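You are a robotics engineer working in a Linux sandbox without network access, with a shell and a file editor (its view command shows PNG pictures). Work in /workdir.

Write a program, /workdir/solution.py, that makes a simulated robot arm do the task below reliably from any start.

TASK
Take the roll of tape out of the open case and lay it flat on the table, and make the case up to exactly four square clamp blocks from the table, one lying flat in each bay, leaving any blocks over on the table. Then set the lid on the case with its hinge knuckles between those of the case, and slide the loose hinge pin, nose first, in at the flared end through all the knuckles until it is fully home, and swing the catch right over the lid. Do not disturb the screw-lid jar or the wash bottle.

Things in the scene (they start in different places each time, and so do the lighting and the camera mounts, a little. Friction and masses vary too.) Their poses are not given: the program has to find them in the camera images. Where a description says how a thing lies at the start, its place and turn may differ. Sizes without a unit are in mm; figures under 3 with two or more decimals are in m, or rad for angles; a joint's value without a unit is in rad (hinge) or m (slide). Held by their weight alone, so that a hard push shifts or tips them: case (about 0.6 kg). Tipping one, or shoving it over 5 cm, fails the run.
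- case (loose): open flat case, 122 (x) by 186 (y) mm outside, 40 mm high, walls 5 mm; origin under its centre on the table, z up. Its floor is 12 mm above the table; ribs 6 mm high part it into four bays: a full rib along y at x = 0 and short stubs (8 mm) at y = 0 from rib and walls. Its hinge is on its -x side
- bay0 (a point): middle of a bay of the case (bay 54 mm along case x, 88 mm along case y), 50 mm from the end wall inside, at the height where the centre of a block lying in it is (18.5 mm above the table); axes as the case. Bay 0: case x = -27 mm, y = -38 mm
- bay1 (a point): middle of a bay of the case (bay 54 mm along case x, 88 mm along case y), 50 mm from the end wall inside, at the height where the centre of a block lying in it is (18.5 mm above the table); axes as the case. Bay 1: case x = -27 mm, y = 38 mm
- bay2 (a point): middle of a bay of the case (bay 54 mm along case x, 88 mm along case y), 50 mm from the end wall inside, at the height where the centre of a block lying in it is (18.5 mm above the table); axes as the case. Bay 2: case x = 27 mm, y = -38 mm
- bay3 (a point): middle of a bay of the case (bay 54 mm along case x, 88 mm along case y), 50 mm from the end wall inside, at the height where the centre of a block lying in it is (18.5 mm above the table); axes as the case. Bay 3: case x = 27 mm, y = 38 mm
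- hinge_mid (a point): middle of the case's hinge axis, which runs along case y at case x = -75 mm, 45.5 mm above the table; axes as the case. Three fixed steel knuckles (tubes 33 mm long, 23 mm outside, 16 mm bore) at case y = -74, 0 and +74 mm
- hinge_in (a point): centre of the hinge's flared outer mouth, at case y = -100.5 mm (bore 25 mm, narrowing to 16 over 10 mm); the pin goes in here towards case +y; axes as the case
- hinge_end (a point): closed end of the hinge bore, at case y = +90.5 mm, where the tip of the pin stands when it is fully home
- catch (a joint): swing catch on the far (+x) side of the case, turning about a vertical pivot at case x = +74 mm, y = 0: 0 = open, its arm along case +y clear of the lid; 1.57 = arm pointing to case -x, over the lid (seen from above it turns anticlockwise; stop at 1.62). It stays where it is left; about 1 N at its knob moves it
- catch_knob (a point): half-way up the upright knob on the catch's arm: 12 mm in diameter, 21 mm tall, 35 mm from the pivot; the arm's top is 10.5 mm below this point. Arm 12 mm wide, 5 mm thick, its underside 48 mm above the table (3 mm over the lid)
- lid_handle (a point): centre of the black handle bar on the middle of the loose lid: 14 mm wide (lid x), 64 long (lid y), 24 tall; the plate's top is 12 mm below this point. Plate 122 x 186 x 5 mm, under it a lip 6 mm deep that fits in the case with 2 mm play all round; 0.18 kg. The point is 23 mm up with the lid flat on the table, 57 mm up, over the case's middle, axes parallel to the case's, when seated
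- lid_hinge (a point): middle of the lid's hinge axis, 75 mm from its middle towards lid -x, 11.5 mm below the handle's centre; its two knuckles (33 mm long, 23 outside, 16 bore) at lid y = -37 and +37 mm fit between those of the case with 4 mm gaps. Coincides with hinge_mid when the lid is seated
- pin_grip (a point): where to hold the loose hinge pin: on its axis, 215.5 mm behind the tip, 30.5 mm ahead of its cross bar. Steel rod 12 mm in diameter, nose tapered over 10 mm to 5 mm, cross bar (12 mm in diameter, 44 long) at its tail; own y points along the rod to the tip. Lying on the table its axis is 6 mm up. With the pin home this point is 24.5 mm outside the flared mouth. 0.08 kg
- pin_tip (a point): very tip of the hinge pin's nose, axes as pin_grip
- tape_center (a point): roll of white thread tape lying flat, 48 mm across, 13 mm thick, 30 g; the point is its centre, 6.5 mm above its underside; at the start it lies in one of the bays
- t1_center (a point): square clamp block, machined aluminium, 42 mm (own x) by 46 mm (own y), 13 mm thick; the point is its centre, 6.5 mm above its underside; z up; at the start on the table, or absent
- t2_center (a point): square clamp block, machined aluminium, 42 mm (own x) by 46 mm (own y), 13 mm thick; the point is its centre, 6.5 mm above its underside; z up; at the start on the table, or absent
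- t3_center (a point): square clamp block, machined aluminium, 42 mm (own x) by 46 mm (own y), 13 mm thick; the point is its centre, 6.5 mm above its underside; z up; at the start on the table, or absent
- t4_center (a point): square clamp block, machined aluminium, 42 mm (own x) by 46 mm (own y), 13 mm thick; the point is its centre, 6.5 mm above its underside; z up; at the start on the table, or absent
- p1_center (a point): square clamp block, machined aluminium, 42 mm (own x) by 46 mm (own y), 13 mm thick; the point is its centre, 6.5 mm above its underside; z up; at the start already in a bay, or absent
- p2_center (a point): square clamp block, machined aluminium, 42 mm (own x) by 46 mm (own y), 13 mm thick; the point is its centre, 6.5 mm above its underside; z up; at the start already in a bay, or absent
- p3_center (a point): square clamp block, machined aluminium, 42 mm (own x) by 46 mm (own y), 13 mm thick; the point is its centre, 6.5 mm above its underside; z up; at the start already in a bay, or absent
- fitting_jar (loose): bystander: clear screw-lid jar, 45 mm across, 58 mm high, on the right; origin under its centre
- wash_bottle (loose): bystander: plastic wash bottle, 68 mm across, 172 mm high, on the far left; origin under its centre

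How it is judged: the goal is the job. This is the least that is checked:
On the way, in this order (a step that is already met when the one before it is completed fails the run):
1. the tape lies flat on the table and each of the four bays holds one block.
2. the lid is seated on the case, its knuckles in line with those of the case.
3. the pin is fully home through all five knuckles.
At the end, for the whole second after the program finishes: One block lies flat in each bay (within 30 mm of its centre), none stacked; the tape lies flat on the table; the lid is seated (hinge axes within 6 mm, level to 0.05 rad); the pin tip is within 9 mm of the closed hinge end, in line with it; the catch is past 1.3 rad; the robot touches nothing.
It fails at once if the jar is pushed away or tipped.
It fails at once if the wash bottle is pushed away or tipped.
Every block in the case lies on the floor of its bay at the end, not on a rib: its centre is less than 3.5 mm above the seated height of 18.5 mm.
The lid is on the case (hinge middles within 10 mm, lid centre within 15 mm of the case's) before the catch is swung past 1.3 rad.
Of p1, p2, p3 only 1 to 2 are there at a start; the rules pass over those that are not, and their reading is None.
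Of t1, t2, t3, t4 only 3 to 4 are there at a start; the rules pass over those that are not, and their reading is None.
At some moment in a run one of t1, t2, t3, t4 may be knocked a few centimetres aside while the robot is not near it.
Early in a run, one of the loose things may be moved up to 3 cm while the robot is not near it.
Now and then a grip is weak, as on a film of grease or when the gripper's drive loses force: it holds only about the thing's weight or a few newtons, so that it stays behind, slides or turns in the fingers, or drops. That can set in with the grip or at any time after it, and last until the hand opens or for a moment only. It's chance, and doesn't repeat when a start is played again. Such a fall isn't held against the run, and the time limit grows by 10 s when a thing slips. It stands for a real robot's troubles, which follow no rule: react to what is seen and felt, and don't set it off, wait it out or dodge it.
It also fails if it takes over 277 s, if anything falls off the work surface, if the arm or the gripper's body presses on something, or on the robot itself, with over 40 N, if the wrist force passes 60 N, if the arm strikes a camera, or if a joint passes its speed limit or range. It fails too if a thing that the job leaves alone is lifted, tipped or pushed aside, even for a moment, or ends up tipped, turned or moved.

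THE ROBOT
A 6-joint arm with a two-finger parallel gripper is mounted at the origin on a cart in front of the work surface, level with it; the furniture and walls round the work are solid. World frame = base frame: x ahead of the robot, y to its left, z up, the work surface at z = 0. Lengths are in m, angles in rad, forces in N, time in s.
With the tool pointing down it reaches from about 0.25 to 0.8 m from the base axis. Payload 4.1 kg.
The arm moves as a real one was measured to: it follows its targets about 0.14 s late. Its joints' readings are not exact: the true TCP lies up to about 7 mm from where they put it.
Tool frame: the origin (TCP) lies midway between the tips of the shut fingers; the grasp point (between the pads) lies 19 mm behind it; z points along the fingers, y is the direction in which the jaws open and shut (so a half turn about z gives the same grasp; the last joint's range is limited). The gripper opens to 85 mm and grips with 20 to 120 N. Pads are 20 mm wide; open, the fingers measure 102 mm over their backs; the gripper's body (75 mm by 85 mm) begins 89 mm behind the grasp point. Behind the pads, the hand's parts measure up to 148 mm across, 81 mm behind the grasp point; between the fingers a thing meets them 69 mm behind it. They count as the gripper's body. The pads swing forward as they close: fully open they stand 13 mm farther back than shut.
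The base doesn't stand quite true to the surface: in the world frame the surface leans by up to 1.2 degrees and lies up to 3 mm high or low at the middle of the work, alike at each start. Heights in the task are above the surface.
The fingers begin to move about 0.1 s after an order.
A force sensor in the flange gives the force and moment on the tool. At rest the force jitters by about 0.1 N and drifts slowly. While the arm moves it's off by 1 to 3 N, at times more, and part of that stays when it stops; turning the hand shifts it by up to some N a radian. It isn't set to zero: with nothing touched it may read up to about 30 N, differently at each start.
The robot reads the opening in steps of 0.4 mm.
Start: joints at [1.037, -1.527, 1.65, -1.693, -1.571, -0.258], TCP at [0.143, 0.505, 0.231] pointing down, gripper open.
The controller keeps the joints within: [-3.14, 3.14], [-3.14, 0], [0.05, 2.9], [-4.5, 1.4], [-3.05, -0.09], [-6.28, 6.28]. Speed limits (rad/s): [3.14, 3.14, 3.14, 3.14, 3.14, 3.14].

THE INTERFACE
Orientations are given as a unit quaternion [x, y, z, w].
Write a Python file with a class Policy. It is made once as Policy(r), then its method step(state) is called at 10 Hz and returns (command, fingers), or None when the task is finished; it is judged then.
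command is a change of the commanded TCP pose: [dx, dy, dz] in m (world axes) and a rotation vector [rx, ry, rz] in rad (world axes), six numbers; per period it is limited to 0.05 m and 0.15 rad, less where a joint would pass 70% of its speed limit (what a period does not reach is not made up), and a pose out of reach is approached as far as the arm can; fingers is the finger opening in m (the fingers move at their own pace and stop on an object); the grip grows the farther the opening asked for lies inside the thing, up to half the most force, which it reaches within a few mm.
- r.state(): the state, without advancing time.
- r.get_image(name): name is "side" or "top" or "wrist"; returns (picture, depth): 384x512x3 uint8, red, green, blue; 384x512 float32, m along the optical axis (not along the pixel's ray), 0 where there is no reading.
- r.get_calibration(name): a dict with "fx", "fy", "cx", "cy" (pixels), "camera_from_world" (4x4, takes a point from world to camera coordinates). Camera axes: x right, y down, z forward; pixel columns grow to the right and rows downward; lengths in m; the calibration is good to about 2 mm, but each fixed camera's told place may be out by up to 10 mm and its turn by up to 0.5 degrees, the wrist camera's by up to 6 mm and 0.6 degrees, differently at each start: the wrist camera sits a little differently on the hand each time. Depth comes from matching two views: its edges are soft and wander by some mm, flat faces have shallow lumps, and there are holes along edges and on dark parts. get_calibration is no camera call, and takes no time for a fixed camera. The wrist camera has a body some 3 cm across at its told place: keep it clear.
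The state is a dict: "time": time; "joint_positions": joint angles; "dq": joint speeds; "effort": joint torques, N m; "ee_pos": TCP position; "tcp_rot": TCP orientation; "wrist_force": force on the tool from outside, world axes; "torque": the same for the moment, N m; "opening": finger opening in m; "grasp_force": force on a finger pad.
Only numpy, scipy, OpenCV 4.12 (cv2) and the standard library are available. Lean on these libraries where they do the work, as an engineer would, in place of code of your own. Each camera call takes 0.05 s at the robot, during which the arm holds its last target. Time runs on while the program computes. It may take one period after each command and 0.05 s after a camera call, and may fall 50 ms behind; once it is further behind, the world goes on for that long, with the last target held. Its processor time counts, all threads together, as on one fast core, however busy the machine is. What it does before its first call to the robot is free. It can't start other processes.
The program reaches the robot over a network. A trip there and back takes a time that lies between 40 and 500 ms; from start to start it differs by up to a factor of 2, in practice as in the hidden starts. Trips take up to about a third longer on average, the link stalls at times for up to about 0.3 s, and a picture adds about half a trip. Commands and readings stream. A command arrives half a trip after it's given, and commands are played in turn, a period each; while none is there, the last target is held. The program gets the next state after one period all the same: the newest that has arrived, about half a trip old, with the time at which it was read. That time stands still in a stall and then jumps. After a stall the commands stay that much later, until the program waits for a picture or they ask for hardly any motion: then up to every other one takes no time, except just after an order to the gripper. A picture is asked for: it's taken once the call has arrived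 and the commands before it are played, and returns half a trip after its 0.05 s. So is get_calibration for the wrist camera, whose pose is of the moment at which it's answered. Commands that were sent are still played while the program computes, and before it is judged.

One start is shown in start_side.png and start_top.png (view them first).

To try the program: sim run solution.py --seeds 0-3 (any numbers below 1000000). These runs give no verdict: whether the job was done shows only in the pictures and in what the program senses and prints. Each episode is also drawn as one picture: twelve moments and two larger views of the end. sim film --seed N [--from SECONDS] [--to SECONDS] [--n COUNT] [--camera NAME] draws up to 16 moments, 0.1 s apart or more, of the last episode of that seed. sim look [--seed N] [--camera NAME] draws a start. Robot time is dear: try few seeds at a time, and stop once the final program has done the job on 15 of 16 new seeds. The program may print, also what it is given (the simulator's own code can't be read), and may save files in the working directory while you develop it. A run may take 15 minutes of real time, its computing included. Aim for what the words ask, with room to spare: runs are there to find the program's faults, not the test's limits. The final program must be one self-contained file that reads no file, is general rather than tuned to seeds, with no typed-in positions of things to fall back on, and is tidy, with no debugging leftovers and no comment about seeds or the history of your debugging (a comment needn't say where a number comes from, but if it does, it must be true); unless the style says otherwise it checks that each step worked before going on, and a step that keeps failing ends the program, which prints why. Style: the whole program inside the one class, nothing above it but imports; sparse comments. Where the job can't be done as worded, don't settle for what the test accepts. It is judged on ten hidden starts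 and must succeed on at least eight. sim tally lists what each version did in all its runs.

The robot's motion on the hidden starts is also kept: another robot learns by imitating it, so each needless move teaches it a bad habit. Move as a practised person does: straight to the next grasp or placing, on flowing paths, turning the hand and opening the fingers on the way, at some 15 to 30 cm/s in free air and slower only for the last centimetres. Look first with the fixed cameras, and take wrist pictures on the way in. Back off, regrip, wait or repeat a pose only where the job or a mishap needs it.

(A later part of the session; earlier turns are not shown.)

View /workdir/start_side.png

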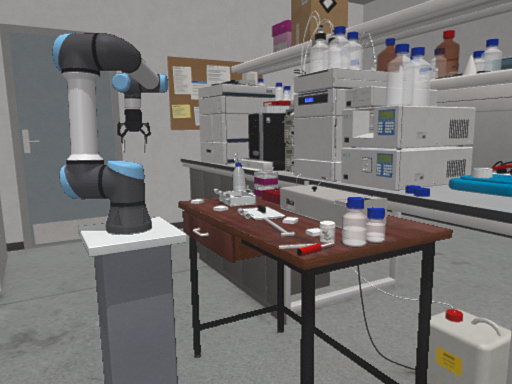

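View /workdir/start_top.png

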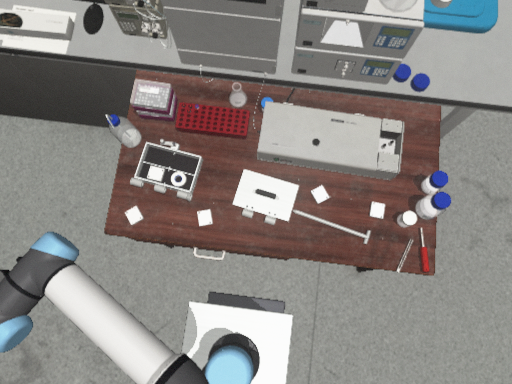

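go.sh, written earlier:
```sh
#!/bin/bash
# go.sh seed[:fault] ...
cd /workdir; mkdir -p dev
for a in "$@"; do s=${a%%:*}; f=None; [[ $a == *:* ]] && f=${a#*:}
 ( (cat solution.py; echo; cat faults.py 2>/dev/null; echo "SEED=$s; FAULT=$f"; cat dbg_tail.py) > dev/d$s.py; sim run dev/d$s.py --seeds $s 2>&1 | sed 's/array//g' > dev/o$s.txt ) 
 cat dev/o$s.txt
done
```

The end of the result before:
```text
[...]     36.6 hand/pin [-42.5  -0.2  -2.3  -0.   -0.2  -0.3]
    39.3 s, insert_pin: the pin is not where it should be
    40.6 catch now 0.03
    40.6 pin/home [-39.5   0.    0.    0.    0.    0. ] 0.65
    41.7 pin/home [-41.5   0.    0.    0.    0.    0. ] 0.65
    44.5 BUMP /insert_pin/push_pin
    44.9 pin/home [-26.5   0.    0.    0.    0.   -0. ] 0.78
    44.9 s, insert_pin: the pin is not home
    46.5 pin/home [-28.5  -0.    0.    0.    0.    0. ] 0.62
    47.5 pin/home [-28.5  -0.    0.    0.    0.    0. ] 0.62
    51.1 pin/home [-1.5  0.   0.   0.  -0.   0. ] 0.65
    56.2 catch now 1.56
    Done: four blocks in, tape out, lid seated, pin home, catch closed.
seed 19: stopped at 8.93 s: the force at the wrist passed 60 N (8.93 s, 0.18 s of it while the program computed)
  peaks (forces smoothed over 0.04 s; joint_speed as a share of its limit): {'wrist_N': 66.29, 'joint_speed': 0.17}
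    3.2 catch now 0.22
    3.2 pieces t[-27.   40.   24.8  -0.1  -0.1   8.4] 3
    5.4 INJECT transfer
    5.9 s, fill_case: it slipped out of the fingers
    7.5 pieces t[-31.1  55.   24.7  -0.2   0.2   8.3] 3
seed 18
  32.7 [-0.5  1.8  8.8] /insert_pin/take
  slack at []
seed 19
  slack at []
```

```bash
cd /workdir && cat -n solution.py | sed -n 1,640p
```

```bash
cd /workdir && cat go.sh dbg_tail.py rp.py lg.py ed.py; cat dev/o19.txt; cat dev/o18.txt
```

```text
     1	from types import SimpleNamespace
     2	
     3	import cv2
     4	import numpy as np
     5	from numpy.linalg import inv, norm
     6	from scipy.ndimage import convolve1d
     7	from scipy.optimize import least_squares
     8	from scipy.spatial import cKDTree
     9	from scipy.spatial.transform import Rotation
    10	from scipy.stats import siegelslopes
    11	
    12	
    13	class Policy:
    14	    """Swaps the tape for blocks, then seats the lid, pins the hinge and swings the catch.
    15	
    16	    Poses are 4x4 matrices with z up. Origins: hand at the TCP (x towards its camera), case on the
    17	    table, lid, blocks and tape on their top faces, pin at mid-rod (x towards its tip).
    18	    """
    19	
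    20	    class Mishap(Exception):
    21	        """A step went wrong and may be tried again."""
    22	
    23	    PERIOD = 0.1
    24	    FAST, BRISK, SLOW, CREEP = 0.28, 0.18, 0.06, 0.03
    25	    TURN_RATE = 1.25
    26	    YAW_RANGE, MID_REACH = 5.3, 0.53
    27	    BUMP, SLACK, JAM = 12.0, 8.0, 0.45  # N at the wrist, N on a pad, N m at the wrist
    28	    DRIFT = 8.0  # N by which the force reading may shift per radian the hand turns
    29	    TRIES = 6
    30	
    31	    THICK, FLOOR, RIM, LID_TOP, LID_DEPTH = 0.013, 0.012, 0.040, 0.045, 0.011
    32	    BAYS = [(x, y) for x in (-0.0285, 0.0285) for y in (-0.041, 0.041)]
    33	    HINGE_X, HINGE_Z, MOUTH_Y, END_Y = -0.075, 0.0455, -0.1005, 0.0905
    34	    KNUCKLES = (-0.074, 0.0, 0.074)
    35	    PIN_HALF, PIN_GRIP, PIN_RADIUS, PIN_DEPTH = 0.123, -0.0925, 0.006, 0.0038
    36	    PIVOT_X, KNOB_ARM, KNOB_TOP = 0.074, 0.035, 0.074
    37	    CATCH_CLEAR = 0.14  # beyond this the arm's corner is in the lid's way
    38	
    39	    # Outlines in mm, painted in turn: (value, x0, x1, y0, y1) is a box, (value, radius) a disc.
    40	    OUTLINES = {
    41	        "block": [(1, -22, 22, -22, 22)],
    42	        "oblong": [(1, -21, 21, -23, 23)],
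    43	        "tape": [(1, 24), (0, 11)],
    44	        "hinge": [(1, -85, -65, -100, -57.5), (1, -85, -65, -16.5, 16.5), (1, -85, -65, 57.5, 92)],
    45	        "case": [(1, -61, 61, -93, 93), (0, -55, 55, -87, 87), (1, -86, -61, -100, -57.5),
    46	                 (1, -86, -61, -16.5, 16.5), (1, -86, -61, 57.5, 92)],
    47	        "lid": [(1, -61, 61, -93, 93), (0, -7, 7, -32, 32), (1, -86, -61, -53.5, -20.5),
    48	                (1, -86, -61, 20.5, 53.5)],
    49	        "pin": [(1, -123, 120, -6, 6), (1, -129, -117, -22, 22)],
    50	    }
    51	    FOOTPRINTS = {"piece": ((-0.028, -0.028), (0.028, 0.028)), "lid": ((-0.092, -0.098), (0.066, 0.098)),
    52	                  "pin": ((-0.135, -0.027), (0.13, 0.027))}
    53	    # Edges of the open hand's dark parts on its +y side: tool frame, mm.
    54	    HAND_EDGES = [((10.6, 42.6, -18), (10.6, 42.5, -72)), ((-9, 42.6, -14.4), (7, 42.6, -14.4)),
    55	                  ((-10.6, 42.5, -56), (-10.6, 42.6, -17)), ((8, 42.5, -78.6), (0, 42.5, -78.6)),
    56	                  ((17.5, 20.9, -120.1), (17.5, 26.0, -114.1)), ((12, 8, -112.2), (12, 13, -112.2))]
    57	    LID_LOAD = [(-0.017, -0.093, 0.093, 0.087)]
    58	    FLIP = np.diag([1.0, -1.0, -1.0, 1.0])
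    59	
    60	    def __init__(self, r):
    61	        self.r = r
    62	        self.stencils = {name: self.paint(parts) for name, parts in self.OUTLINES.items()}
    63	        self.state = r.state()
    64	        self.home = self.hand_pose(self.state)
    65	        self.target = self.coordinates(self.home, 0.0)
    66	        self.fingers = self.state["opening"]
    67	        self.holding = False
    68	        self.lenses, self.mounts = {}, {}
    69	        self.table = np.eye(4)
    70	        self.overview = None
    71	        self.obstacles = np.empty((0, 4))
    72	        self.pieces = []
    73	        self.case = self.lid = self.pin = None
    74	        self.catch, self.pin_grip = 0.0, self.PIN_GRIP
    75	        self.taken_at = self.lost_at = None
    76	        self.script = self.run()
    77	
    78	    def step(self, state):
    79	        self.state = state
    80	        try:
    81	            return next(self.script, None)
    82	        except self.Mishap as why:
    83	            print(f"Stopped, job not done: {why}")
    84	            return None
    85	
    86	    # ---- The job
    87	
    88	    def run(self):
    89	        self.first_look()
    90	        yield from self.attempt(self.fill_case, self.find_pieces_again)
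    91	        yield from self.attempt(self.seat_lid, self.find_lid_again)
    92	        yield from self.attempt(self.insert_pin, self.find_pin_again)
    93	        yield from self.attempt(self.close_catch, self.find_catch_again)
    94	        print("Done: four blocks in, tape out, lid seated, pin home, catch closed.")
    95	
    96	    def attempt(self, action, recovery):
    97	        for count in range(self.TRIES):
    98	            try:
    99	                if count:
   100	                    self.holding &= not self.grasps_nothing()
   101	                    yield from recovery()
   102	                yield from action()
   103	                return
   104	            except self.Mishap as why:
   105	                print(f"{self.state['time']:.1f} s, {action.__name__}: {why}")
   106	        raise self.Mishap(f"{action.__name__} failed {self.TRIES} times")
   107	
   108	    def first_look(self):
   109	        for name in ("top", "wrist"):
   110	            c = self.r.get_calibration(name)
   111	            lens = np.array([[c["fx"], 0, c["cx"]], [0, c["fy"], c["cy"]], [0, 0, 1]])
   112	            rows, columns = np.mgrid[:384, :512].astype(np.float32)
   113	            rays = cv2.transform(cv2.merge([columns, rows, np.ones_like(rows)]), inv(lens))
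   114	            self.lenses[name] = lens, rays
   115	            self.mounts[name] = inv(c["camera_from_world"])
   116	        self.mounts["wrist"] = inv(self.home) @ self.mounts["wrist"]
   117	        picture = self.r.get_image("wrist")
   118	        self.calibrate_wrist(self.make_view("wrist", *picture, self.home))
   119	        near = self.make_view("wrist", *picture, self.home)
   120	        picture = self.r.get_image("top")
   121	        self.calibrate_top(self.make_view("top", *picture, self.home), near)
   122	        self.overview = self.make_view("top", *picture, self.home)
   123	        self.table = self.overview.table
   124	        self.case, self.lid, self.pin = (self.spot(self.overview, name) for name in ("case", "lid", "pin"))
   125	        self.lost_at = self.case
   126	        self.note_obstacles(self.overview)
   127	        self.note_pieces(self.overview)
   128	
   129	    # ---- Tape and blocks
   130	
   131	    def fill_case(self):
   132	        if all(p.kind != "tape" for p in self.pieces):
   133	            yield from self.inspect_case()
   134	        for _ in range(10):
   135	            empty = set(range(4)) - {self.bay_of(p) for p in self.pieces}
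   136	            strays = [p for p in self.pieces if self.bay_of(p) is None and not self.on_table(p)]
   137	            spares = self.spares()
   138	            self.lost_at = self.case
   139	            if all(p.kind != "tape" for p in self.pieces):
   140	                raise self.Mishap("the tape is not in sight")
   141	            if not strays and not empty:
   142	                return
   143	            if not strays and not spares:
   144	                raise self.Mishap("no spare block is in sight")
   145	            if not strays and not any(self.bay_is_clear(i) for i in empty):
   146	                raise self.Mishap("something unknown lies in a bay")
   147	            yield from self.transfer(min(strays or spares, key=self.effort))
   148	        raise self.Mishap("the pieces do not stay where they are put")
   149	
   150	    def inspect_case(self):
   151	        side = min((0, np.pi), key=lambda a: self.turn_to(self.case @ self.pose(yaw=a)))
   152	        yield from self.travel(self.case @ self.pose(yaw=side) @ self.pose(-0.04, 0, 0.125), opening=0.063)
   153	        view = yield from self.look()
   154	        found = self.locate_case(view)
   155	        shift = (found - self.case)[:3, 3]
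   156	        if norm(shift) < 0.02:
   157	            self.shift_top_camera(self.pose(*shift))
   158	        self.follow_case(view, found)
   159	        self.note_obstacles(view)
   160	        self.note_pieces(view)
   161	
   162	    def follow_case(self, view, found):
   163	        for piece in self.pieces:
   164	            if self.in_case(piece.pose):
   165	                piece.pose = found @ inv(self.case) @ piece.pose
   166	        local = self.apply(inv(self.case), self.obstacles[:, :3])
   167	        inside = (np.abs(local[:, :2]) < (0.09, 0.104)).all(1)
   168	        self.obstacles[inside, :3] = self.apply(found, local[inside])
   169	        self.case = found
   170	        self.locate_catch(view)
   171	
   172	    def in_case(self, pose):
   173	        x, y = (inv(self.case) @ pose)[:2, 3]
   174	        return abs(x) < 0.061 and abs(y) < 0.093
   175	
   176	    def on_table(self, piece):
   177	        return piece.level and not self.in_case(piece.pose) and piece.height < self.THICK + piece.doubt
   178	
   179	    def spares(self):
   180	        return [p for p in self.pieces if p.kind == "block" and self.on_table(p)]
   181	
   182	    def bay_of(self, piece):
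   183	        seated = piece.level and piece.height < self.FLOOR + self.THICK + piece.doubt
   184	        if piece.kind != "block" or not seated or not self.in_case(piece.pose):
   185	            return None
   186	        return int(np.argmin(norm(self.BAYS - (inv(self.case) @ piece.pose)[:2, 3], axis=1)))
   187	
   188	    def effort(self, piece):
   189	        place = piece.pose[:3, 3]
   190	        way = norm(place - self.target[:3]) + norm(place - self.case[:3, 3]) + 0.3 * self.overhung("piece", piece.pose)
   191	        return way + self.best_grip(piece, planning=True)[0] - 20 * max(piece.height - 0.027, 0)
   192	
   193	    def best_grip(self, piece, planning=False):
   194	        """Cost, hand pose and opening of the grip with the least turning that has room."""
   195	        ground = self.FLOOR if self.in_case(piece.pose) else 0.0
   196	        centre = (piece.pose @ self.pose(z=-self.THICK / 2))[:3, 3]
   197	        base = self.frame(centre, self.table[:3, 2], piece.pose[:3, 0])
   198	        turns, offsets = np.arange(4) * np.pi / 2, (0, -0.008, 0.008, -0.014, 0.014)
   199	        if piece.kind == "tape":
   200	            base[:3, :3] = self.case[:3, :3]
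   201	            turns, offsets = np.arange(12) * np.pi / 6, (0,)
   202	        near = norm(self.obstacles[:, :2] - centre[:2], axis=1) < 0.12
   203	        others = self.obstacles[near & ~self.part_of(piece, 0.016 if planning else 0.003)]
   204	        wanted = 0.007 if planning else 0.002
   205	        tips = max(piece.height - 0.010, ground + 0.003)
   206	        options = []
   207	        for turn in turns:
   208	            middle = base @ self.pose(z=-0.0055, yaw=turn)
   209	            turning = 0.1 * self.turn_to(middle)
   210	            options += [(turning + tightness + 20 * abs(x), middle @ self.pose(x), opening)
   211	                        for opening, tightness in ((0.063, 0.0), (0.054, 0.05)) for x in offsets]
   212	        best = np.inf, None, None
   213	        for cost, grip, opening in sorted(options, key=lambda option: option[0]):
   214	            if cost >= best[0]:
   215	                break
   216	            cost += 60 * max(wanted - self.room(grip, tips, opening, others), 0)
   217	            best = min(best, (cost, grip, opening), key=lambda option: option[0])
   218	        return best
   219	
   220	    def part_of(self, piece, doubt):
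   221	        local = self.apply(inv(piece.pose), self.obstacles[:, :3])
   222	        return (np.abs(local[:, :2]).max(1) < 0.026 + doubt) & (local[:, 2] < 0.002 + doubt)
   223	
   224	    def transfer(self, piece):
   225	        fresh = piece.close_up and self.state["time"] - piece.seen < 1
   226	        if not (fresh and self.near_hand(piece.pose, 0.1) and self.target[2] > piece.pose[2, 3] + 0.08):
   227	            piece = yield from self.approach(piece)
   228	            if self.bay_of(piece) is not None or (piece.kind == "tape" and self.on_table(piece)):
   229	                return
   230	        cost, grip, opening = self.best_grip(piece)
   231	        if cost > 0.35 and self.on_table(piece) and min(self.spares(), key=self.effort) is not piece:
   232	            return
   233	        if cost > 0.9:
   234	            self.lost_at = piece.pose
   235	            raise self.Mishap(f"there is no room to grip the {piece.kind}")
   236	        self.obstacles = self.obstacles[~self.part_of(piece, 0.003)]
   237	        self.pieces = [p for p in self.pieces if p is not piece]
   238	        lengthwise = abs(grip[:3, 1] @ piece.pose[:3, 1]) > 0.7
   239	        widths = [0.0468] if piece.kind == "tape" else [0.046, 0.042] if lengthwise else [0.042, 0.046]
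   240	        yield from self.take(grip, opening, widths)
   241	        yield from self.draw_clear("piece", piece.pose)
   242	        yield from self.deliver(piece.kind, inv(grip) @ piece.pose)
   243	
   244	    def approach(self, piece):
   245	        _, grip, opening = self.best_grip(piece, planning=True)
   246	        yield from self.travel(grip @ self.pose(z=0.07), opening=opening)
   247	        view = yield from self.look(within=0.008)
   248	        self.note_obstacles(view)
   249	        self.pieces = [p for p in self.pieces if p is not piece]
   250	        found = [p for p in self.note_pieces(view) if p.kind == piece.kind and self.near_hand(p.pose, 0.11)]
   251	        if not found:
   252	            self.lost_at = piece.pose
   253	            raise self.Mishap(f"the {piece.kind} is no longer where it was")
   254	        return min(found, key=lambda p: norm(p.pose[:2, 3] - piece.pose[:2, 3]))
   255	
   256	    def deliver(self, kind, held):
   257	        """Lays a block in the nearest empty bay, and anything else on the table."""
   258	        empty = set(range(4)) - {self.bay_of(p) for p in self.pieces}
   259	        bays = [self.pose(*self.BAYS[i], self.FLOOR, side) for i in empty for side in (0, np.pi)
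   260	                if kind == "block" and self.bay_is_clear(i)]
   261	        bay = min(bays, default=None,
   262	                  key=lambda b: norm((self.case @ b)[:3, 3] - self.target[:3]) + self.turn_to(self.case @ b))
   263	        place = self.case @ bay if bays else self.free_spot()
   264	        yield from self.travel(place @ self.pose(z=0.07 if bays else 0.04), load=[(-0.002, -0.025, 0.025, 0.025)])
   265	
   266	        view = yield from self.look(within=0.01)
   267	        for seen in self.find_pieces(view, view.hand[:3, 3], 0.036, held=True):
   268	            held = inv(view.hand) @ seen.pose
   269	        if bays:
< truncated lines 270-387 >
...387	            jammed = self.jam_guard()
   388	            yield from self.push_pin(self.laid_on(view.table, self.case), grip,
   389	                                     [(self.MOUTH_Y - 0.008, self.SLOW), (self.MOUTH_Y + 0.022, 0.04)])
   390	            grip[2, 3] = self.check_pin_grip(self.picture("wrist"))[2, 3]
   391	        else:
   392	            tip_y = max(self.END_Y - shortfall - 0.005, self.MOUTH_Y + 0.012)
   393	            yield from self.push_pin(self.case, grip, [(tip_y, self.SLOW)])
   394	            jammed = self.jam_guard()
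   395	        end_y = self.END_Y - max(self.pin_grip - self.PIN_GRIP - 0.01, 0)
   396	        yield from self.push_pin(self.case, grip, [(end_y - 0.006, 0.075), (end_y, self.CREEP)], jammed)
   397	        yield from self.release(0.042)
   398	        view = yield from self.look()
   399	        if self.near_hand(self.case, 0.2):
   400	            self.locate_closed_case(view)
   401	        self.pin = self.locate_pin(view, view.hand @ inv(grip))
   402	        shortfall = self.pin_shortfall()
   403	        if shortfall is None or shortfall > 0.005:
   404	            raise self.Mishap("the pin is not home")
   405	
   406	    def best_pin_grip(self):
   407	        """The usual place, or further forward if something lies beside it; that takes a second push."""
   408	        x, y, z = self.apply(inv(self.pin), self.obstacles[:, :3]).T
   409	        others = self.obstacles[(np.abs(y) > 0.011) & (x > 0.012 - self.PIN_HALF) & (z > 0)]
   410	        for place in self.PIN_GRIP + np.array([0, 0.01, 0.03, 0.05, 0.07]):
   411	            if self.room(self.pin @ self.pose(place), 0.002, 0.026, others[others[:, 3] < 0.03]) > -0.002:
   412	                return place
   413	        raise self.Mishap("there is no room to grip the pin")
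   414	
   415	    def pin_at(self, tip_y):
   416	        return self.pose(self.HINGE_X, tip_y - self.PIN_HALF, self.HINGE_Z, np.pi / 2)
   417	
   418	    def pin_shortfall(self):
   419	        """How far the pin's tip is from home, or None if the pin is not lodged in the hinge."""
   420	        x, y, z = (inv(self.case) @ self.pin @ self.pose(self.PIN_HALF))[:3, 3]
   421	        if np.hypot(x - self.HINGE_X, z - self.HINGE_Z) > 0.012 or y < self.MOUTH_Y:
   422	            return None
   423	        return self.END_Y - y
   424	
   425	    def carry_pin(self, goal):
   426	        """Picks the way round and the bend that keep the rod over the table and off tall things."""
   427	        start, end = self.target, self.coordinates(goal, self.target[5])
   428	        tall = cKDTree(self.obstacles[self.obstacles[:, 3] > 0.035, :2])
   429	        surface = self.surface(self.overview)
   430	        along = np.linspace(-self.PIN_HALF, self.PIN_HALF, 8) - self.pin_grip
   431	        options = []
   432	        for yaw in end[5] + np.array([0, -2, 2]) * np.pi:
   433	            if abs(yaw) > self.YAW_RANGE or abs(yaw - start[5]) > 4.5:
   434	                continue
   435	            for bend in np.linspace(-0.12, 0.12, 9):
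   436	                share = np.linspace(0, 1, 13)
   437	                path = np.linspace(start, np.r_[end[:5], yaw], len(share))
   438	                path[:, :2] += np.outer(np.sin(np.pi * share) * bend, self.case[:2, 0])
   439	                heading = np.c_[np.cos(path[:, 5]), np.sin(path[:, 5])]
   440	                rod = path[:, None, :2] + heading[:, None] * along[:, None]
   441	                crowding = np.maximum(0.03 - tall.query(rod)[0].min(1), 0).sum()
   442	                below = np.insert(rod.reshape(-1, 2), 2, start[2], axis=1)
   443	                pixels = self.project(self.overview, below)
   444	                overhang = 1 - self.sample(surface, pixels).mean()
   445	                options.append((0.1 * abs(yaw - start[5]) + abs(bend) + 10 * crowding + 5 * overhang, path))
   446	        path = min(options, key=lambda option: option[0])[1]
   447	        load = [(-0.003, along[0] - 0.006, along[-1] - 0.025, self.PIN_RADIUS)]
   448	        yield from self.follow(path, load=load, least_grip=3 * self.SLACK)
   449	
   450	    def push_pin(self, case, grip, stops, blocked=None):
   451	        yield from self.glide([(case @ self.pin_at(y) @ grip, speed) for y, speed in stops], blocked=blocked)
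   452	
   453	    def find_pin_again(self):
   454	        if self.holding:
   455	            tip_y = (inv(self.case) @ self.commanded() @ self.pose(self.PIN_HALF - self.pin_grip))[1, 3]
   456	            clear = self.commanded() @ self.pose(-max(tip_y - self.MOUTH_Y + 0.025, 0))
   457	            under = self.obstacles[norm(self.obstacles[:, :2] - clear[:2, 3], axis=1) < 0.05, 3]
   458	            down = self.laid_on(self.table, clear) @ self.pose(z=under.max(initial=0) + 0.006)
   459	            yield from self.glide([(clear, self.BRISK), (down, self.SLOW)], blocked=self.bump_guard())
   460	            yield from self.release(0.02)
   461	            self.pin = self.commanded() @ self.pose(-self.pin_grip)
   462	            return
   463	        middle = self.lost_at @ self.pose(-self.pin_grip)
   464	        view = yield from self.look_down_on(middle)
   465	        if self.near_hand(self.case, 0.22):
   466	            self.locate_closed_case(view)
   467	        try:
   468	            self.pin = self.locate_pin(view, middle, anywhere=True)
   469	        except self.Mishap:
   470	            self.pin = self.spot((yield from self.stand_back()), "pin")
   471	
   472	    # ---- Catch
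   473	
   474	    def close_catch(self):
   475	        yield from self.swing_catch(1.57)
   476	        yield from self.glide([(self.commanded() @ self.pose(z=0.06), self.BRISK)])
   477	
   478	    def swing_catch(self, angle):
   479	        """Holds the knob and turns the hand with it about the pivot."""
   480	        def hand(at, turn):
   481	            knob = self.pose(self.PIVOT_X, yaw=at) @ self.pose(0, self.KNOB_ARM, self.KNOB_TOP - 0.014, turn)
   482	            return self.case @ knob
   483	
   484	        def cost(turn):
   485	            room = min(self.room(hand(at, turn), 0.06, 0.03, tall) for at in np.linspace(self.catch, angle, 4))
   486	            last_yaw = self.coordinates(hand(self.catch, turn), self.target[5])[5] + angle - self.catch
   487	            return (0.1 * self.turn_to(hand(self.catch, turn)) + 60 * max(0.012 - room, 0)
   488	                    + 10 * (abs(last_yaw) > self.YAW_RANGE))
   489	
   490	        tall = self.obstacles[self.obstacles[:, 3] > self.KNOB_TOP + 0.01]
   491	        turn = min(np.arange(16) * np.pi / 8, key=cost)
   492	        yield from self.travel(hand(self.catch, turn) @ self.pose(z=0.04), opening=0.03)
   493	        if angle > self.catch:
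   494	            self.locate_closed_case((yield from self.look()))
   495	        yield from self.take(hand(self.catch, turn), 0.03, [0.012])
   496	        yield from self.glide([(hand(at, turn), self.SLOW) for at in np.linspace(self.catch, angle, 12)[1:]],
   497	                              blocked=self.bump_guard())
   498	        yield from self.release(0.024)
   499	        self.locate_catch((yield from self.look()))
   500	        if abs(self.catch - angle) > 0.12:
   501	            raise self.Mishap(f"the catch stands at {self.catch:.2f} rad")
   502	
   503	    def find_catch_again(self):
   504	        self.locate_closed_case((yield from self.look_down_on(self.case)))
   505	
   506	    # ---- Motion
   507	
   508	    def commanded(self):
   509	        return self.matrix(self.target)
   510	
   511	    def near_hand(self, pose, distance):
   512	        return norm(pose[:2, 3] - self.target[:2]) < distance
   513	
   514	    def turn_to(self, *poses):
   515	        """How far the hand must turn to take up these poses one after another."""
   516	        yaws = [self.target[5]]
   517	        for pose in poses:
   518	            yaws.append(self.coordinates(pose, yaws[-1])[5])
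   519	        return np.abs(np.diff(yaws)).sum()
   520	
   521	    def command(self, target):
   522	        turn = Rotation.from_matrix(self.matrix(target)[:3, :3] @ self.commanded()[:3, :3].T)
   523	        change = np.r_[target[:3] - self.target[:3], turn.as_rotvec()]
   524	        self.target = target
   525	        return change, self.fingers
   526	
   527	    def pause(self, periods):
   528	        for _ in range(periods):
   529	            yield self.command(self.target)
   530	
   531	    def glide(self, legs, opening=None, least_grip=0.0, blocked=None):
   532	        """Flows through (pose, speed) legs. Stops and returns False once blocked() is true."""
   533	        points, times = [self.target], [0.0]
   534	        for goal, speed in legs:
   535	            point = self.coordinates(goal, points[-1][5]) if goal.ndim == 2 else goal
   536	            change = point - points[-1]
   537	            times.append(times[-1] + max(norm(change[:3]) / speed, norm(change[3:]) / self.TURN_RATE, 1e-6))
   538	            points.append(point)
   539	        count = int(np.ceil(times[-1] / self.PERIOD))
   540	        clock = np.arange(-1, count + 3) * times[-1] / count
   541	        path = np.column_stack([np.interp(clock, times, column) for column in np.transpose(points)])
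   542	        path = convolve1d(path, np.array([1, 3, 4, 3, 1]) / 12, axis=0, mode="nearest")
   543	        for moment, target in zip(clock, path):
   544	            if opening is not None and moment >= times[1]:
   545	                self.fingers = opening
   546	            yield self.command(target)
   547	            trouble = self.grip_trouble(least_grip)
   548	            halted = blocked is not None and (trouble or blocked())
   549	            if halted:
   550	                here = self.coordinates(self.hand_pose(self.state), target[5])
   551	                yield self.command(here - 0.2 * (target - here))
   552	            if trouble:
   553	                raise self.Mishap(trouble)
   554	            if halted:
   555	                return False
   556	        return True
   557	
   558	    def bump_guard(self):
   559	        rest, yaw = self.state["wrist_force"].copy(), self.target[5]
   560	        return lambda: norm(self.state["wrist_force"] - rest) > self.BUMP + self.DRIFT * abs(self.target[5] - yaw)
   561	
   562	    def jam_guard(self):
   563	        """The case slides under some 3 N, which shows more clearly in the moment than in the force."""
   564	        rest, moments = self.state["torque"].copy(), [0.0]
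   565	
   566	        def jammed():
   567	            moments.append((self.state["torque"] - rest) @ self.commanded()[:3, 1])
   568	            return min(moments[-2:]) > self.JAM
   569	
   570	        return jammed
   571	
   572	    def grip_trouble(self, least_grip=0.0):
   573	        if not self.holding:
   574	            return None
   575	        if self.grasps_nothing():
   576	            self.holding = False
   577	            return "it slipped out of the fingers"
   578	        self.lost_at = self.hand_pose(self.state)
   579	        return "the grip has gone slack" if self.state["grasp_force"] < least_grip else None
   580	
   581	    def grasps_nothing(self):
   582	        return self.state["grasp_force"] < 0.1 and self.state["opening"] < self.fingers + 0.0007
   583	
   584	    def travel(self, goal, opening=None, load=()):
   585	        path = np.linspace(self.target, self.coordinates(goal, self.target[5]), 13)
   586	        yield from self.follow(path, opening, load)
   587	
   588	    def follow(self, path, opening=None, load=(), least_grip=0.0):
   589	        """Follows a path, arched just enough for the hand and its load to clear what is below."""
   590	        boxes = self.hand_boxes(opening or self.fingers) + list(load)
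   591	        path = path.copy()
   592	        end = path[-1].copy()
   593	        for point in path:
   594	            near = self.obstacles[norm(self.obstacles[:, :2] - point[:2], axis=1) < 0.24]
   595	            for box, gap in zip(boxes, self.gaps(self.matrix(point), boxes, near)):
   596	                point[2] = max(point[2], near[gap < 0.018, 2].max(initial=-1) - box[0] + 0.018)
   597	        path[0, 2] = max(path[0, 2], min(self.target[2] + 0.035, end[2]))
   598	        rising, falling = np.maximum.accumulate(path[:, 2]), np.maximum.accumulate(path[::-1, 2])[::-1]
   599	        path[:, 2] = np.minimum(np.r_[rising[1:], rising[-1]], np.r_[falling[0], falling[:-1]])
   600	        legs = [(path[0], self.BRISK)] + [(point, self.FAST) for point in path[1:]] + [(end, self.BRISK)]
   601	        yield from self.glide(legs, opening=opening, least_grip=least_grip)
   602	
   603	    def lower(self, goal, speed, last_speed, least_grip=0.0):
   604	        offset = (inv(goal) @ self.commanded())[:3, 3]
   605	        height = np.clip(offset[2], 0.05 if norm(offset[:2]) > 0.006 else 0, 0.06)
   606	        legs = [(goal @ self.pose(z=height), speed), (goal @ self.pose(z=min(height, 0.011)), speed),
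   607	                (goal, last_speed)]
   608	        return (yield from self.glide(legs, least_grip=least_grip, blocked=self.bump_guard()))
   609	
   610	    def set_down(self, goal):
   611	        try:
   612	            yield from self.lower(goal, 0.15, self.CREEP, least_grip=self.SLACK)
   613	        except self.Mishap:
   614	            if not self.holding:
   615	                raise
   616	            # Should the load drop now, the fingers must be able to stop short of it.
   617	            yield from self.lower(goal, self.SLOW, self.CREEP / 2)
   618	
   619	    def take(self, grip, opening, widths, squeeze=0.0014):
   620	        """Grips a thing of one of these widths. A light squeeze lets it slide rather than jam."""
   621	        self.fingers = opening
   622	        self.taken_at = self.lost_at = grip
   623	        if not (yield from self.lower(grip, self.BRISK, self.SLOW)):
   624	            raise self.Mishap("the fingers met something on the way down")
   625	        for width in widths:
   626	            self.fingers = width - squeeze
   627	            for _ in range(12):
   628	                before = self.state
   629	                yield from self.pause(1)
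   630	                still = self.state["time"] > before["time"] and abs(before["opening"] - self.state["opening"]) < 0.0003
   631	                if abs(self.state["opening"] - self.fingers) < 0.0005 or (still and self.state["grasp_force"] > 0):
   632	                    break
   633	            if not self.grasps_nothing() and self.state["grasp_force"] < 25000 * squeeze:
   634	                break
   635	        if self.grasps_nothing() or self.state["opening"] > max(widths) + 0.002:
   636	            closed = self.state["opening"]
   637	            yield from self.release(opening - self.fingers)
   638	            raise self.Mishap(f"no proper grip at an opening of {closed * 1000:.0f} mm")
   639	        self.holding = True
   640
```

```text
#!/bin/bash
# go.sh seed[:fault] ...
cd /workdir; mkdir -p dev
for a in "$@"; do s=${a%%:*}; f=None; [[ $a == *:* ]] && f=${a#*:}
 ( (cat solution.py; echo; cat faults.py 2>/dev/null; echo "SEED=$s; FAULT=$f"; cat dbg_tail.py) > dev/d$s.py; sim run dev/d$s.py --seeds $s 2>&1 | sed 's/array//g' > dev/o$s.txt ) 
 cat dev/o$s.txt
done

import pickle as _pk, time as _tm, traceback as _tb
_Base=Policy
np.set_printoptions(precision=1,suppress=True,linewidth=170)
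class Policy(_Base):
    def __init__(s,r):
        s.fh=open('/workdir/data/run_%s.pkl'%SEED,'wb'); s.tag=''; s.done=set(); s.force_open=0
        super().__init__(r)
    def rec(s,*a): _pk.dump(a,s.fh); s.fh.flush()
    def say(s,*a): print('%.1f'%s.state['time'],*a)
    def f(s,T): return np.r_[T[:3,3]*1e3,np.degrees(s.coordinates(T,0)[3:])]
    def step(s,st):
        try: c=super().step(st)
        except Exception: print(_tb.format_exc()); return None
        if c is not None and FAULT: c=FAULT(s,st,c)
        s.rec('st',st,s.target,s.fingers,s.tag)
        return c
    def make_view(s,name,im,d,hand):
        s.rec('pic',name,im,d.astype(np.float32),hand,{k:getattr(s,k) for k in 'state target mounts table case lid pin catch pieces obstacles tag fingers'.split()})
        return super().make_view(name,im,d,hand)
    def match(s,v,e,g,name,*a):
        r=super().match(v,e,g,name,*a); s.sc=round(r[0],2); return r
    def follow_case(s,v,T): super().follow_case(v,T); s.say('case',s.f(s.case),s.sc,'catch %.2f'%s.catch)
    def locate_hinge(s,v): c=s.case; super().locate_hinge(v); s.say('hinge d',s.f(inv(c)@s.case),s.sc)
    def locate_lid(s,v,*a,**k): T=super().locate_lid(v,*a,**k); s.say('lid/case',s.f(inv(s.case)@T),'hand/lid',s.f(inv(T)@v.hand),s.sc); return T
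    def locate_pin(s,v,*a,**k): T=super().locate_pin(v,*a,**k); s.say('pin/home',s.f(inv(s.case@s.pin_at(s.END_Y))@T),s.sc); return T
    def check_pin_grip(s,*a): T=super().check_pin_grip(*a); s.say('hand/pin',s.f(T)); return T
    def locate_closed_case(s,v): super().locate_closed_case(v); s.say('closed',s.f(s.case),'catch %.2f'%s.catch)
    def find_pieces(s,v,c,r,held=False):
        P=super().find_pieces(v,c,r,held)
        if r<.1: s.say('held',[(p.kind,s.f(inv(v.hand)@p.pose)) for p in P])
        elif v.close_up: s.say('pieces',*['%s%s'%(p.kind[0],s.f(inv(s.case)@p.pose)) for p in P if s.near_hand(p.pose,.06)],len(P))
        return P
    def glide(s,legs,**k):
        ok=yield from super().glide(legs,**k)
        if not ok: s.say('BUMP',s.tag)
        return ok
def _wrap(n):
    def g(s,*a,**k):
        old=s.tag; s.tag=old+'/'+n
        try: return (yield from getattr(_Base,n)(s,*a,**k))
        finally:
            s.tag=old
            if n=='take': s.say('took',a[2],'%.1f'%(s.fingers*1e3),'%.0f N'%s.state['grasp_force'])
    g.__name__=n; setattr(Policy,n,g)
for _n in 'transfer seat_lid insert_pin swing_catch take release lower follow push_pin look draw_clear'.split(): _wrap(_n)
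def _lc(s,v):
    c=s.catch; _Base.locate_catch(s,v)
    if abs(c-s.catch)>.05: s.say('catch now %.2f'%s.catch)
Policy.locate_catch=_lc
import sys,time,numpy as np,cv2
from lg import load
from solution import Policy
from numpy.linalg import inv,norm
import pickle,glob
from off import draw,drawall
CAL=pickle.load(open(glob.glob('/workdir/data/cap_*')[0],'rb'))
class Fk:
    def __init__(s,st): s.st=st
    def state(s): return s.st
def views(seed,a=0,b=999):
    for x in load(seed):
        if x[0]=='pic' and a<=x[5]['state']['time']<=b:
            p=Policy(Fk(CAL['st']));p.__dict__.update(x[5])
            for n in ('top','wrist'):
                c=CAL[n][2];lens=np.array([[c["fx"],0,c["cx"]],[0,c["fy"],c["cy"]],[0,0,1]]);r,cc=np.mgrid[:384,:512].astype('f')
                p.lenses[n]=lens,cv2.transform(cv2.merge([cc,r,np.ones_like(r)]),inv(lens))
            v=p.make_view(*x[1:5]);v.im=x[2];yield p,v
def at(seed,t): return list(views(seed,t-.07,t+.07))[-1]
def F(p,T): return np.r_[T[:3,3]*1e3,np.degrees(p.coordinates(T,0)[3:])]
def panel(p,v,lo=-.005,hi=.06):
    h=cv2.applyColorMap(np.clip((v.height-lo)/(hi-lo)*255,0,255).astype(np.uint8),cv2.COLORMAP_TURBO)
    m=np.dstack([v.open*80+p.flat_faces(v,v.table[:3,3],1)*170,v.light*200,v.wood*200]).astype(np.uint8)
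    return np.hstack([drawall(p,v,v.im,1),h,m])
import pickle,sys,numpy as np,cv2
np.set_printoptions(precision=1,suppress=True,linewidth=190)
def load(s):
    f=open('/workdir/data/run_%s.pkl'%s,'rb');o=[]
    while True:
        try:o.append(pickle.load(f))
        except Exception:return o
if __name__=='__main__':
    L=load(sys.argv[2]);a,b=map(float,sys.argv[3:5])
    if sys.argv[1]=='st':
        S=[x for x in L if x[0]=='st' and a<=x[1]['time']<=b];f0=S[0][1]['wrist_force'];t0=S[0][1]['torque']
        for _,st,tg,f,tag in S: print('%.2f'%st['time'],st['ee_pos']*1e3,tg[:3]*1e3,'%.0f'%np.degrees(tg[5]),'F',st['wrist_force']-f0,'cNm',((st['torque']-t0)*100).round(),'%.1f %.1f %.0f'%(f*1e3,st['opening']*1e3,st['grasp_force']),tag.split('/')[-1])
    else:
        ims=[]
        for x in L:
            if x[0]=='pic' and a<=x[5]['state']['time']<=b:
                im=x[2][...,::-1].copy();cv2.putText(im,'%.1f'%x[5]['state']['time'],(5,20),0,.7,(0,255,0),2);ims.append(im)
        n=3 if len(ims)<10 else 4
        while len(ims)%n: ims.append(ims[0]*0)
        cv2.imwrite('a.png',np.vstack([np.hstack(ims[i:i+n]) for i in range(0,len(ims),n)]))
def edit(*pairs, path='/workdir/solution.py'):
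    s=open(path).read()
    for a,b in pairs:
        assert s.count(a)==1,(s.count(a),a)
        s=s.replace(a,b)
    open(path,'w').write(s)
def func(name,text,path='/workdir/solution.py'):
    import re
    s=open(path).read()
    m=re.search(r'(    @staticmethod\n)?    def %s\(.*?\n(?=\n    def |\n    @|\n    # ----|\Z)'%name,s,re.S)
    s=s[:m.start()]+(text.strip('\n')+'\n'+s[m.end():] if text else s[m.end()+1:])
    open(path,'w').write(s)
seed 19: stopped at 8.93 s: the force at the wrist passed 60 N (8.93 s, 0.18 s of it while the program computed)
  peaks (forces smoothed over 0.04 s; joint_speed as a share of its limit): {'wrist_N': 66.29, 'joint_speed': 0.17}
  printed:
    3.2 catch now 0.22
    3.2 case [528.  243.4  12.1   0.3  -1.5  -8.3] 0.68 catch 0.22
    3.2 pieces t[-27.   40.   24.8  -0.1  -0.1   8.4] 3
    4.9 took [0.0468] 45.4 15 N
    5.4 INJECT transfer
    5.9 s, fill_case: it slipped out of the fingers
    7.5 case [529.2 244.3  12.8   0.4  -1.6  -8.3] 0.73 catch 0.21
    7.5 pieces t[-31.1  55.   24.7  -0.2   0.2   8.3] 3
    8.9 took [0.0468] 54.0 1 N
seed 19 drawn, picture: /workdir/pics/film_46_19.png
1 run
seed 18: ran (58.33 s, 0.3 s of it while the program computed)
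  peaks (forces smoothed over 0.04 s; joint_speed as a share of its limit): {'wrist_N': 8.26, 'joint_speed': 0.54}
  printed:
    2.8 case [525.2 278.   12.2   0.2  -2.9  -8. ] 0.73 catch 0.02
    2.8 pieces t[-26.3  35.5  25.1  -0.1  -0.1   9.1] 4
    4.3 took [0.0468] 45.4 13 N
    5.8 held [('tape', ([-2.7, -0.3, 10.8, -0.1, -0.2,  8.6]))]
    7.3 pieces t[-160.6   40.    16.7    0.1    0.     9.7] 2
    8.6 pieces b[-122.7  -84.3   14.9    0.4    0.2  103. ] 4
    10.1 took [0.042, 0.046] 40.6 13 N
    11.9 held [('block', ([-1.3, -0.7, 11.5, -0.1, -0.2, 90.3]))]
    11.9 case [523.  277.4  11.6   0.2  -2.9  -7.8] 0.74 catch 0.00
    13.4 pieces b[ 27.4  40.2  24.9   0.1  -0.2 177.9] b[-29.1  41.1  24.9   0.   -0.1  90.6] 3
    15.3 pieces b[   4.9 -209.1   10.9    1.     0.2  133.8] 2
    16.7 took [0.042, 0.046] 40.6 16 N
    18.2 held [('block', ([-1.4, -1.2, 11.6, -0.2, -0.1, 90.4]))]
    18.2 case [523.1 276.8   9.3   0.1  -2.9  -7.9] 0.77 catch -0.02
    19.8 pieces b[ 26.9 -41.1  24.8   0.1  -0.   90.4] 2
    22.0 lid/case [  28.9 -394.6    9.7    0.     0.3  106. ] hand/lid [ 21.2  -2.7  78.2   1.7  -0.9 -90.9] 0.95
    23.4 took [0.014] 12.6 16 N
    26.4 lid/case [-0.1  1.9 79.5  0.   0.1 -0. ] hand/lid [ -0.1  -2.2   6.4  -0.   -0.  -89.9] 0.93
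    26.4 hinge d [-1.1 -0.9  1.4 -1.5  1.4  0.1] 0.89
    27.9 lid/case [-0.5 -0.  44.7 -0.   0.1  0.2] hand/lid [  0.4  -2.2   7.3  -0.   -0.1 -90.1] 0.71
    27.9 hinge d [-0.4  1.2 -0.2  0.   0.   0.3] 0.8
    31.2 pin/home [-579.6 -107.5  -55.1   -0.4   -2.   -42.9] 0.97
    32.9 took [0.012] 4.0 61 N
    35.1 hand/pin [-42.5  -0.1  -2.    0.    0.   -0. ]
    36.6 hand/pin [-42.5  -0.2  -2.3  -0.   -0.2  -0.3]
    39.3 lid/case [-0.7 -1.2 47.6  2.9  0.1 -0.2] hand/lid [ -73.8 -114.2    1.3   -2.9   -0.1   90.2] 0.62
    39.3 closed [521.2 279.8  13.1   1.8  -1.5  -7.6] catch -0.02
    39.3 s, insert_pin: the pin is not where it should be
    40.6 lid/case [-0.4  0.9 44.9 -0.   0.   0.2] hand/lid [ -75.2 -116.5  127.1    0.    -0.1   89.9] 0.65
    40.6 catch now 0.03
    40.6 closed [521.1 281.9  13.1   1.7  -1.5  -7.2] catch 0.03
    40.6 pin/home [-39.5   0.    0.    0.    0.    0. ] 0.65
    41.7 pin/home [-41.5   0.    0.    0.    0.    0. ] 0.65
    43.2 took [0.012] 4.0 60 N
    44.5 BUMP /insert_pin/push_pin
    44.9 lid/case [-1.9 -2.  45.4 -0.   0.1 -0.3] hand/lid [ -72.2 -150.5   -3.8    0.    -0.1   90.3] 0.78
    44.9 closed [519.2 281.3  13.4   1.7  -1.5  -7.4] catch 0.03
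    44.9 pin/home [-26.5   0.    0.    0.    0.   -0. ] 0.78
    44.9 s, insert_pin: the pin is not home
    46.5 lid/case [ 1.1  1.8 44.3  0.1 -0.1 -0.3] hand/lid [ -74.3 -100.8  127.7   -0.1    0.1   90.5] 0.62
    46.5 closed [520.9 284.3  12.9   1.8  -1.5  -7.6] catch 0.02
    46.5 pin/home [-28.5  -0.    0.    0.    0.    0. ] 0.62
    47.5 pin/home [-28.5  -0.    0.    0.    0.    0. ] 0.62
    49.0 took [0.012] 4.0 61 N
    51.1 lid/case [-0.8 -2.4 45.2 -0.1  0.  -0.7] hand/lid [ -72.7 -123.5   -3.7    0.1   -0.    90.7] 0.65
    51.1 closed [520.  283.2  13.1   1.7  -1.5  -8.1] catch 0.02
    51.1 pin/home [-1.5  0.   0.   0.  -0.   0. ] 0.65
    52.8 lid/case [ 3.3 -0.5 41.4  0.1 -0.   0.1] hand/lid [68.9 34.3 58.3 -0.1  0.  91.1] 0.66
    52.8 closed [523.6 283.7   9.6   1.8  -1.6  -7.9] catch 0.00
    54.0 took [0.012] 10.6 10 N
    56.2 catch now 1.56
    Done: four blocks in, tape out, lid seated, pin home, catch closed.
seed 18 drawn, picture: /workdir/pics/film_45_18.png
1 run
```

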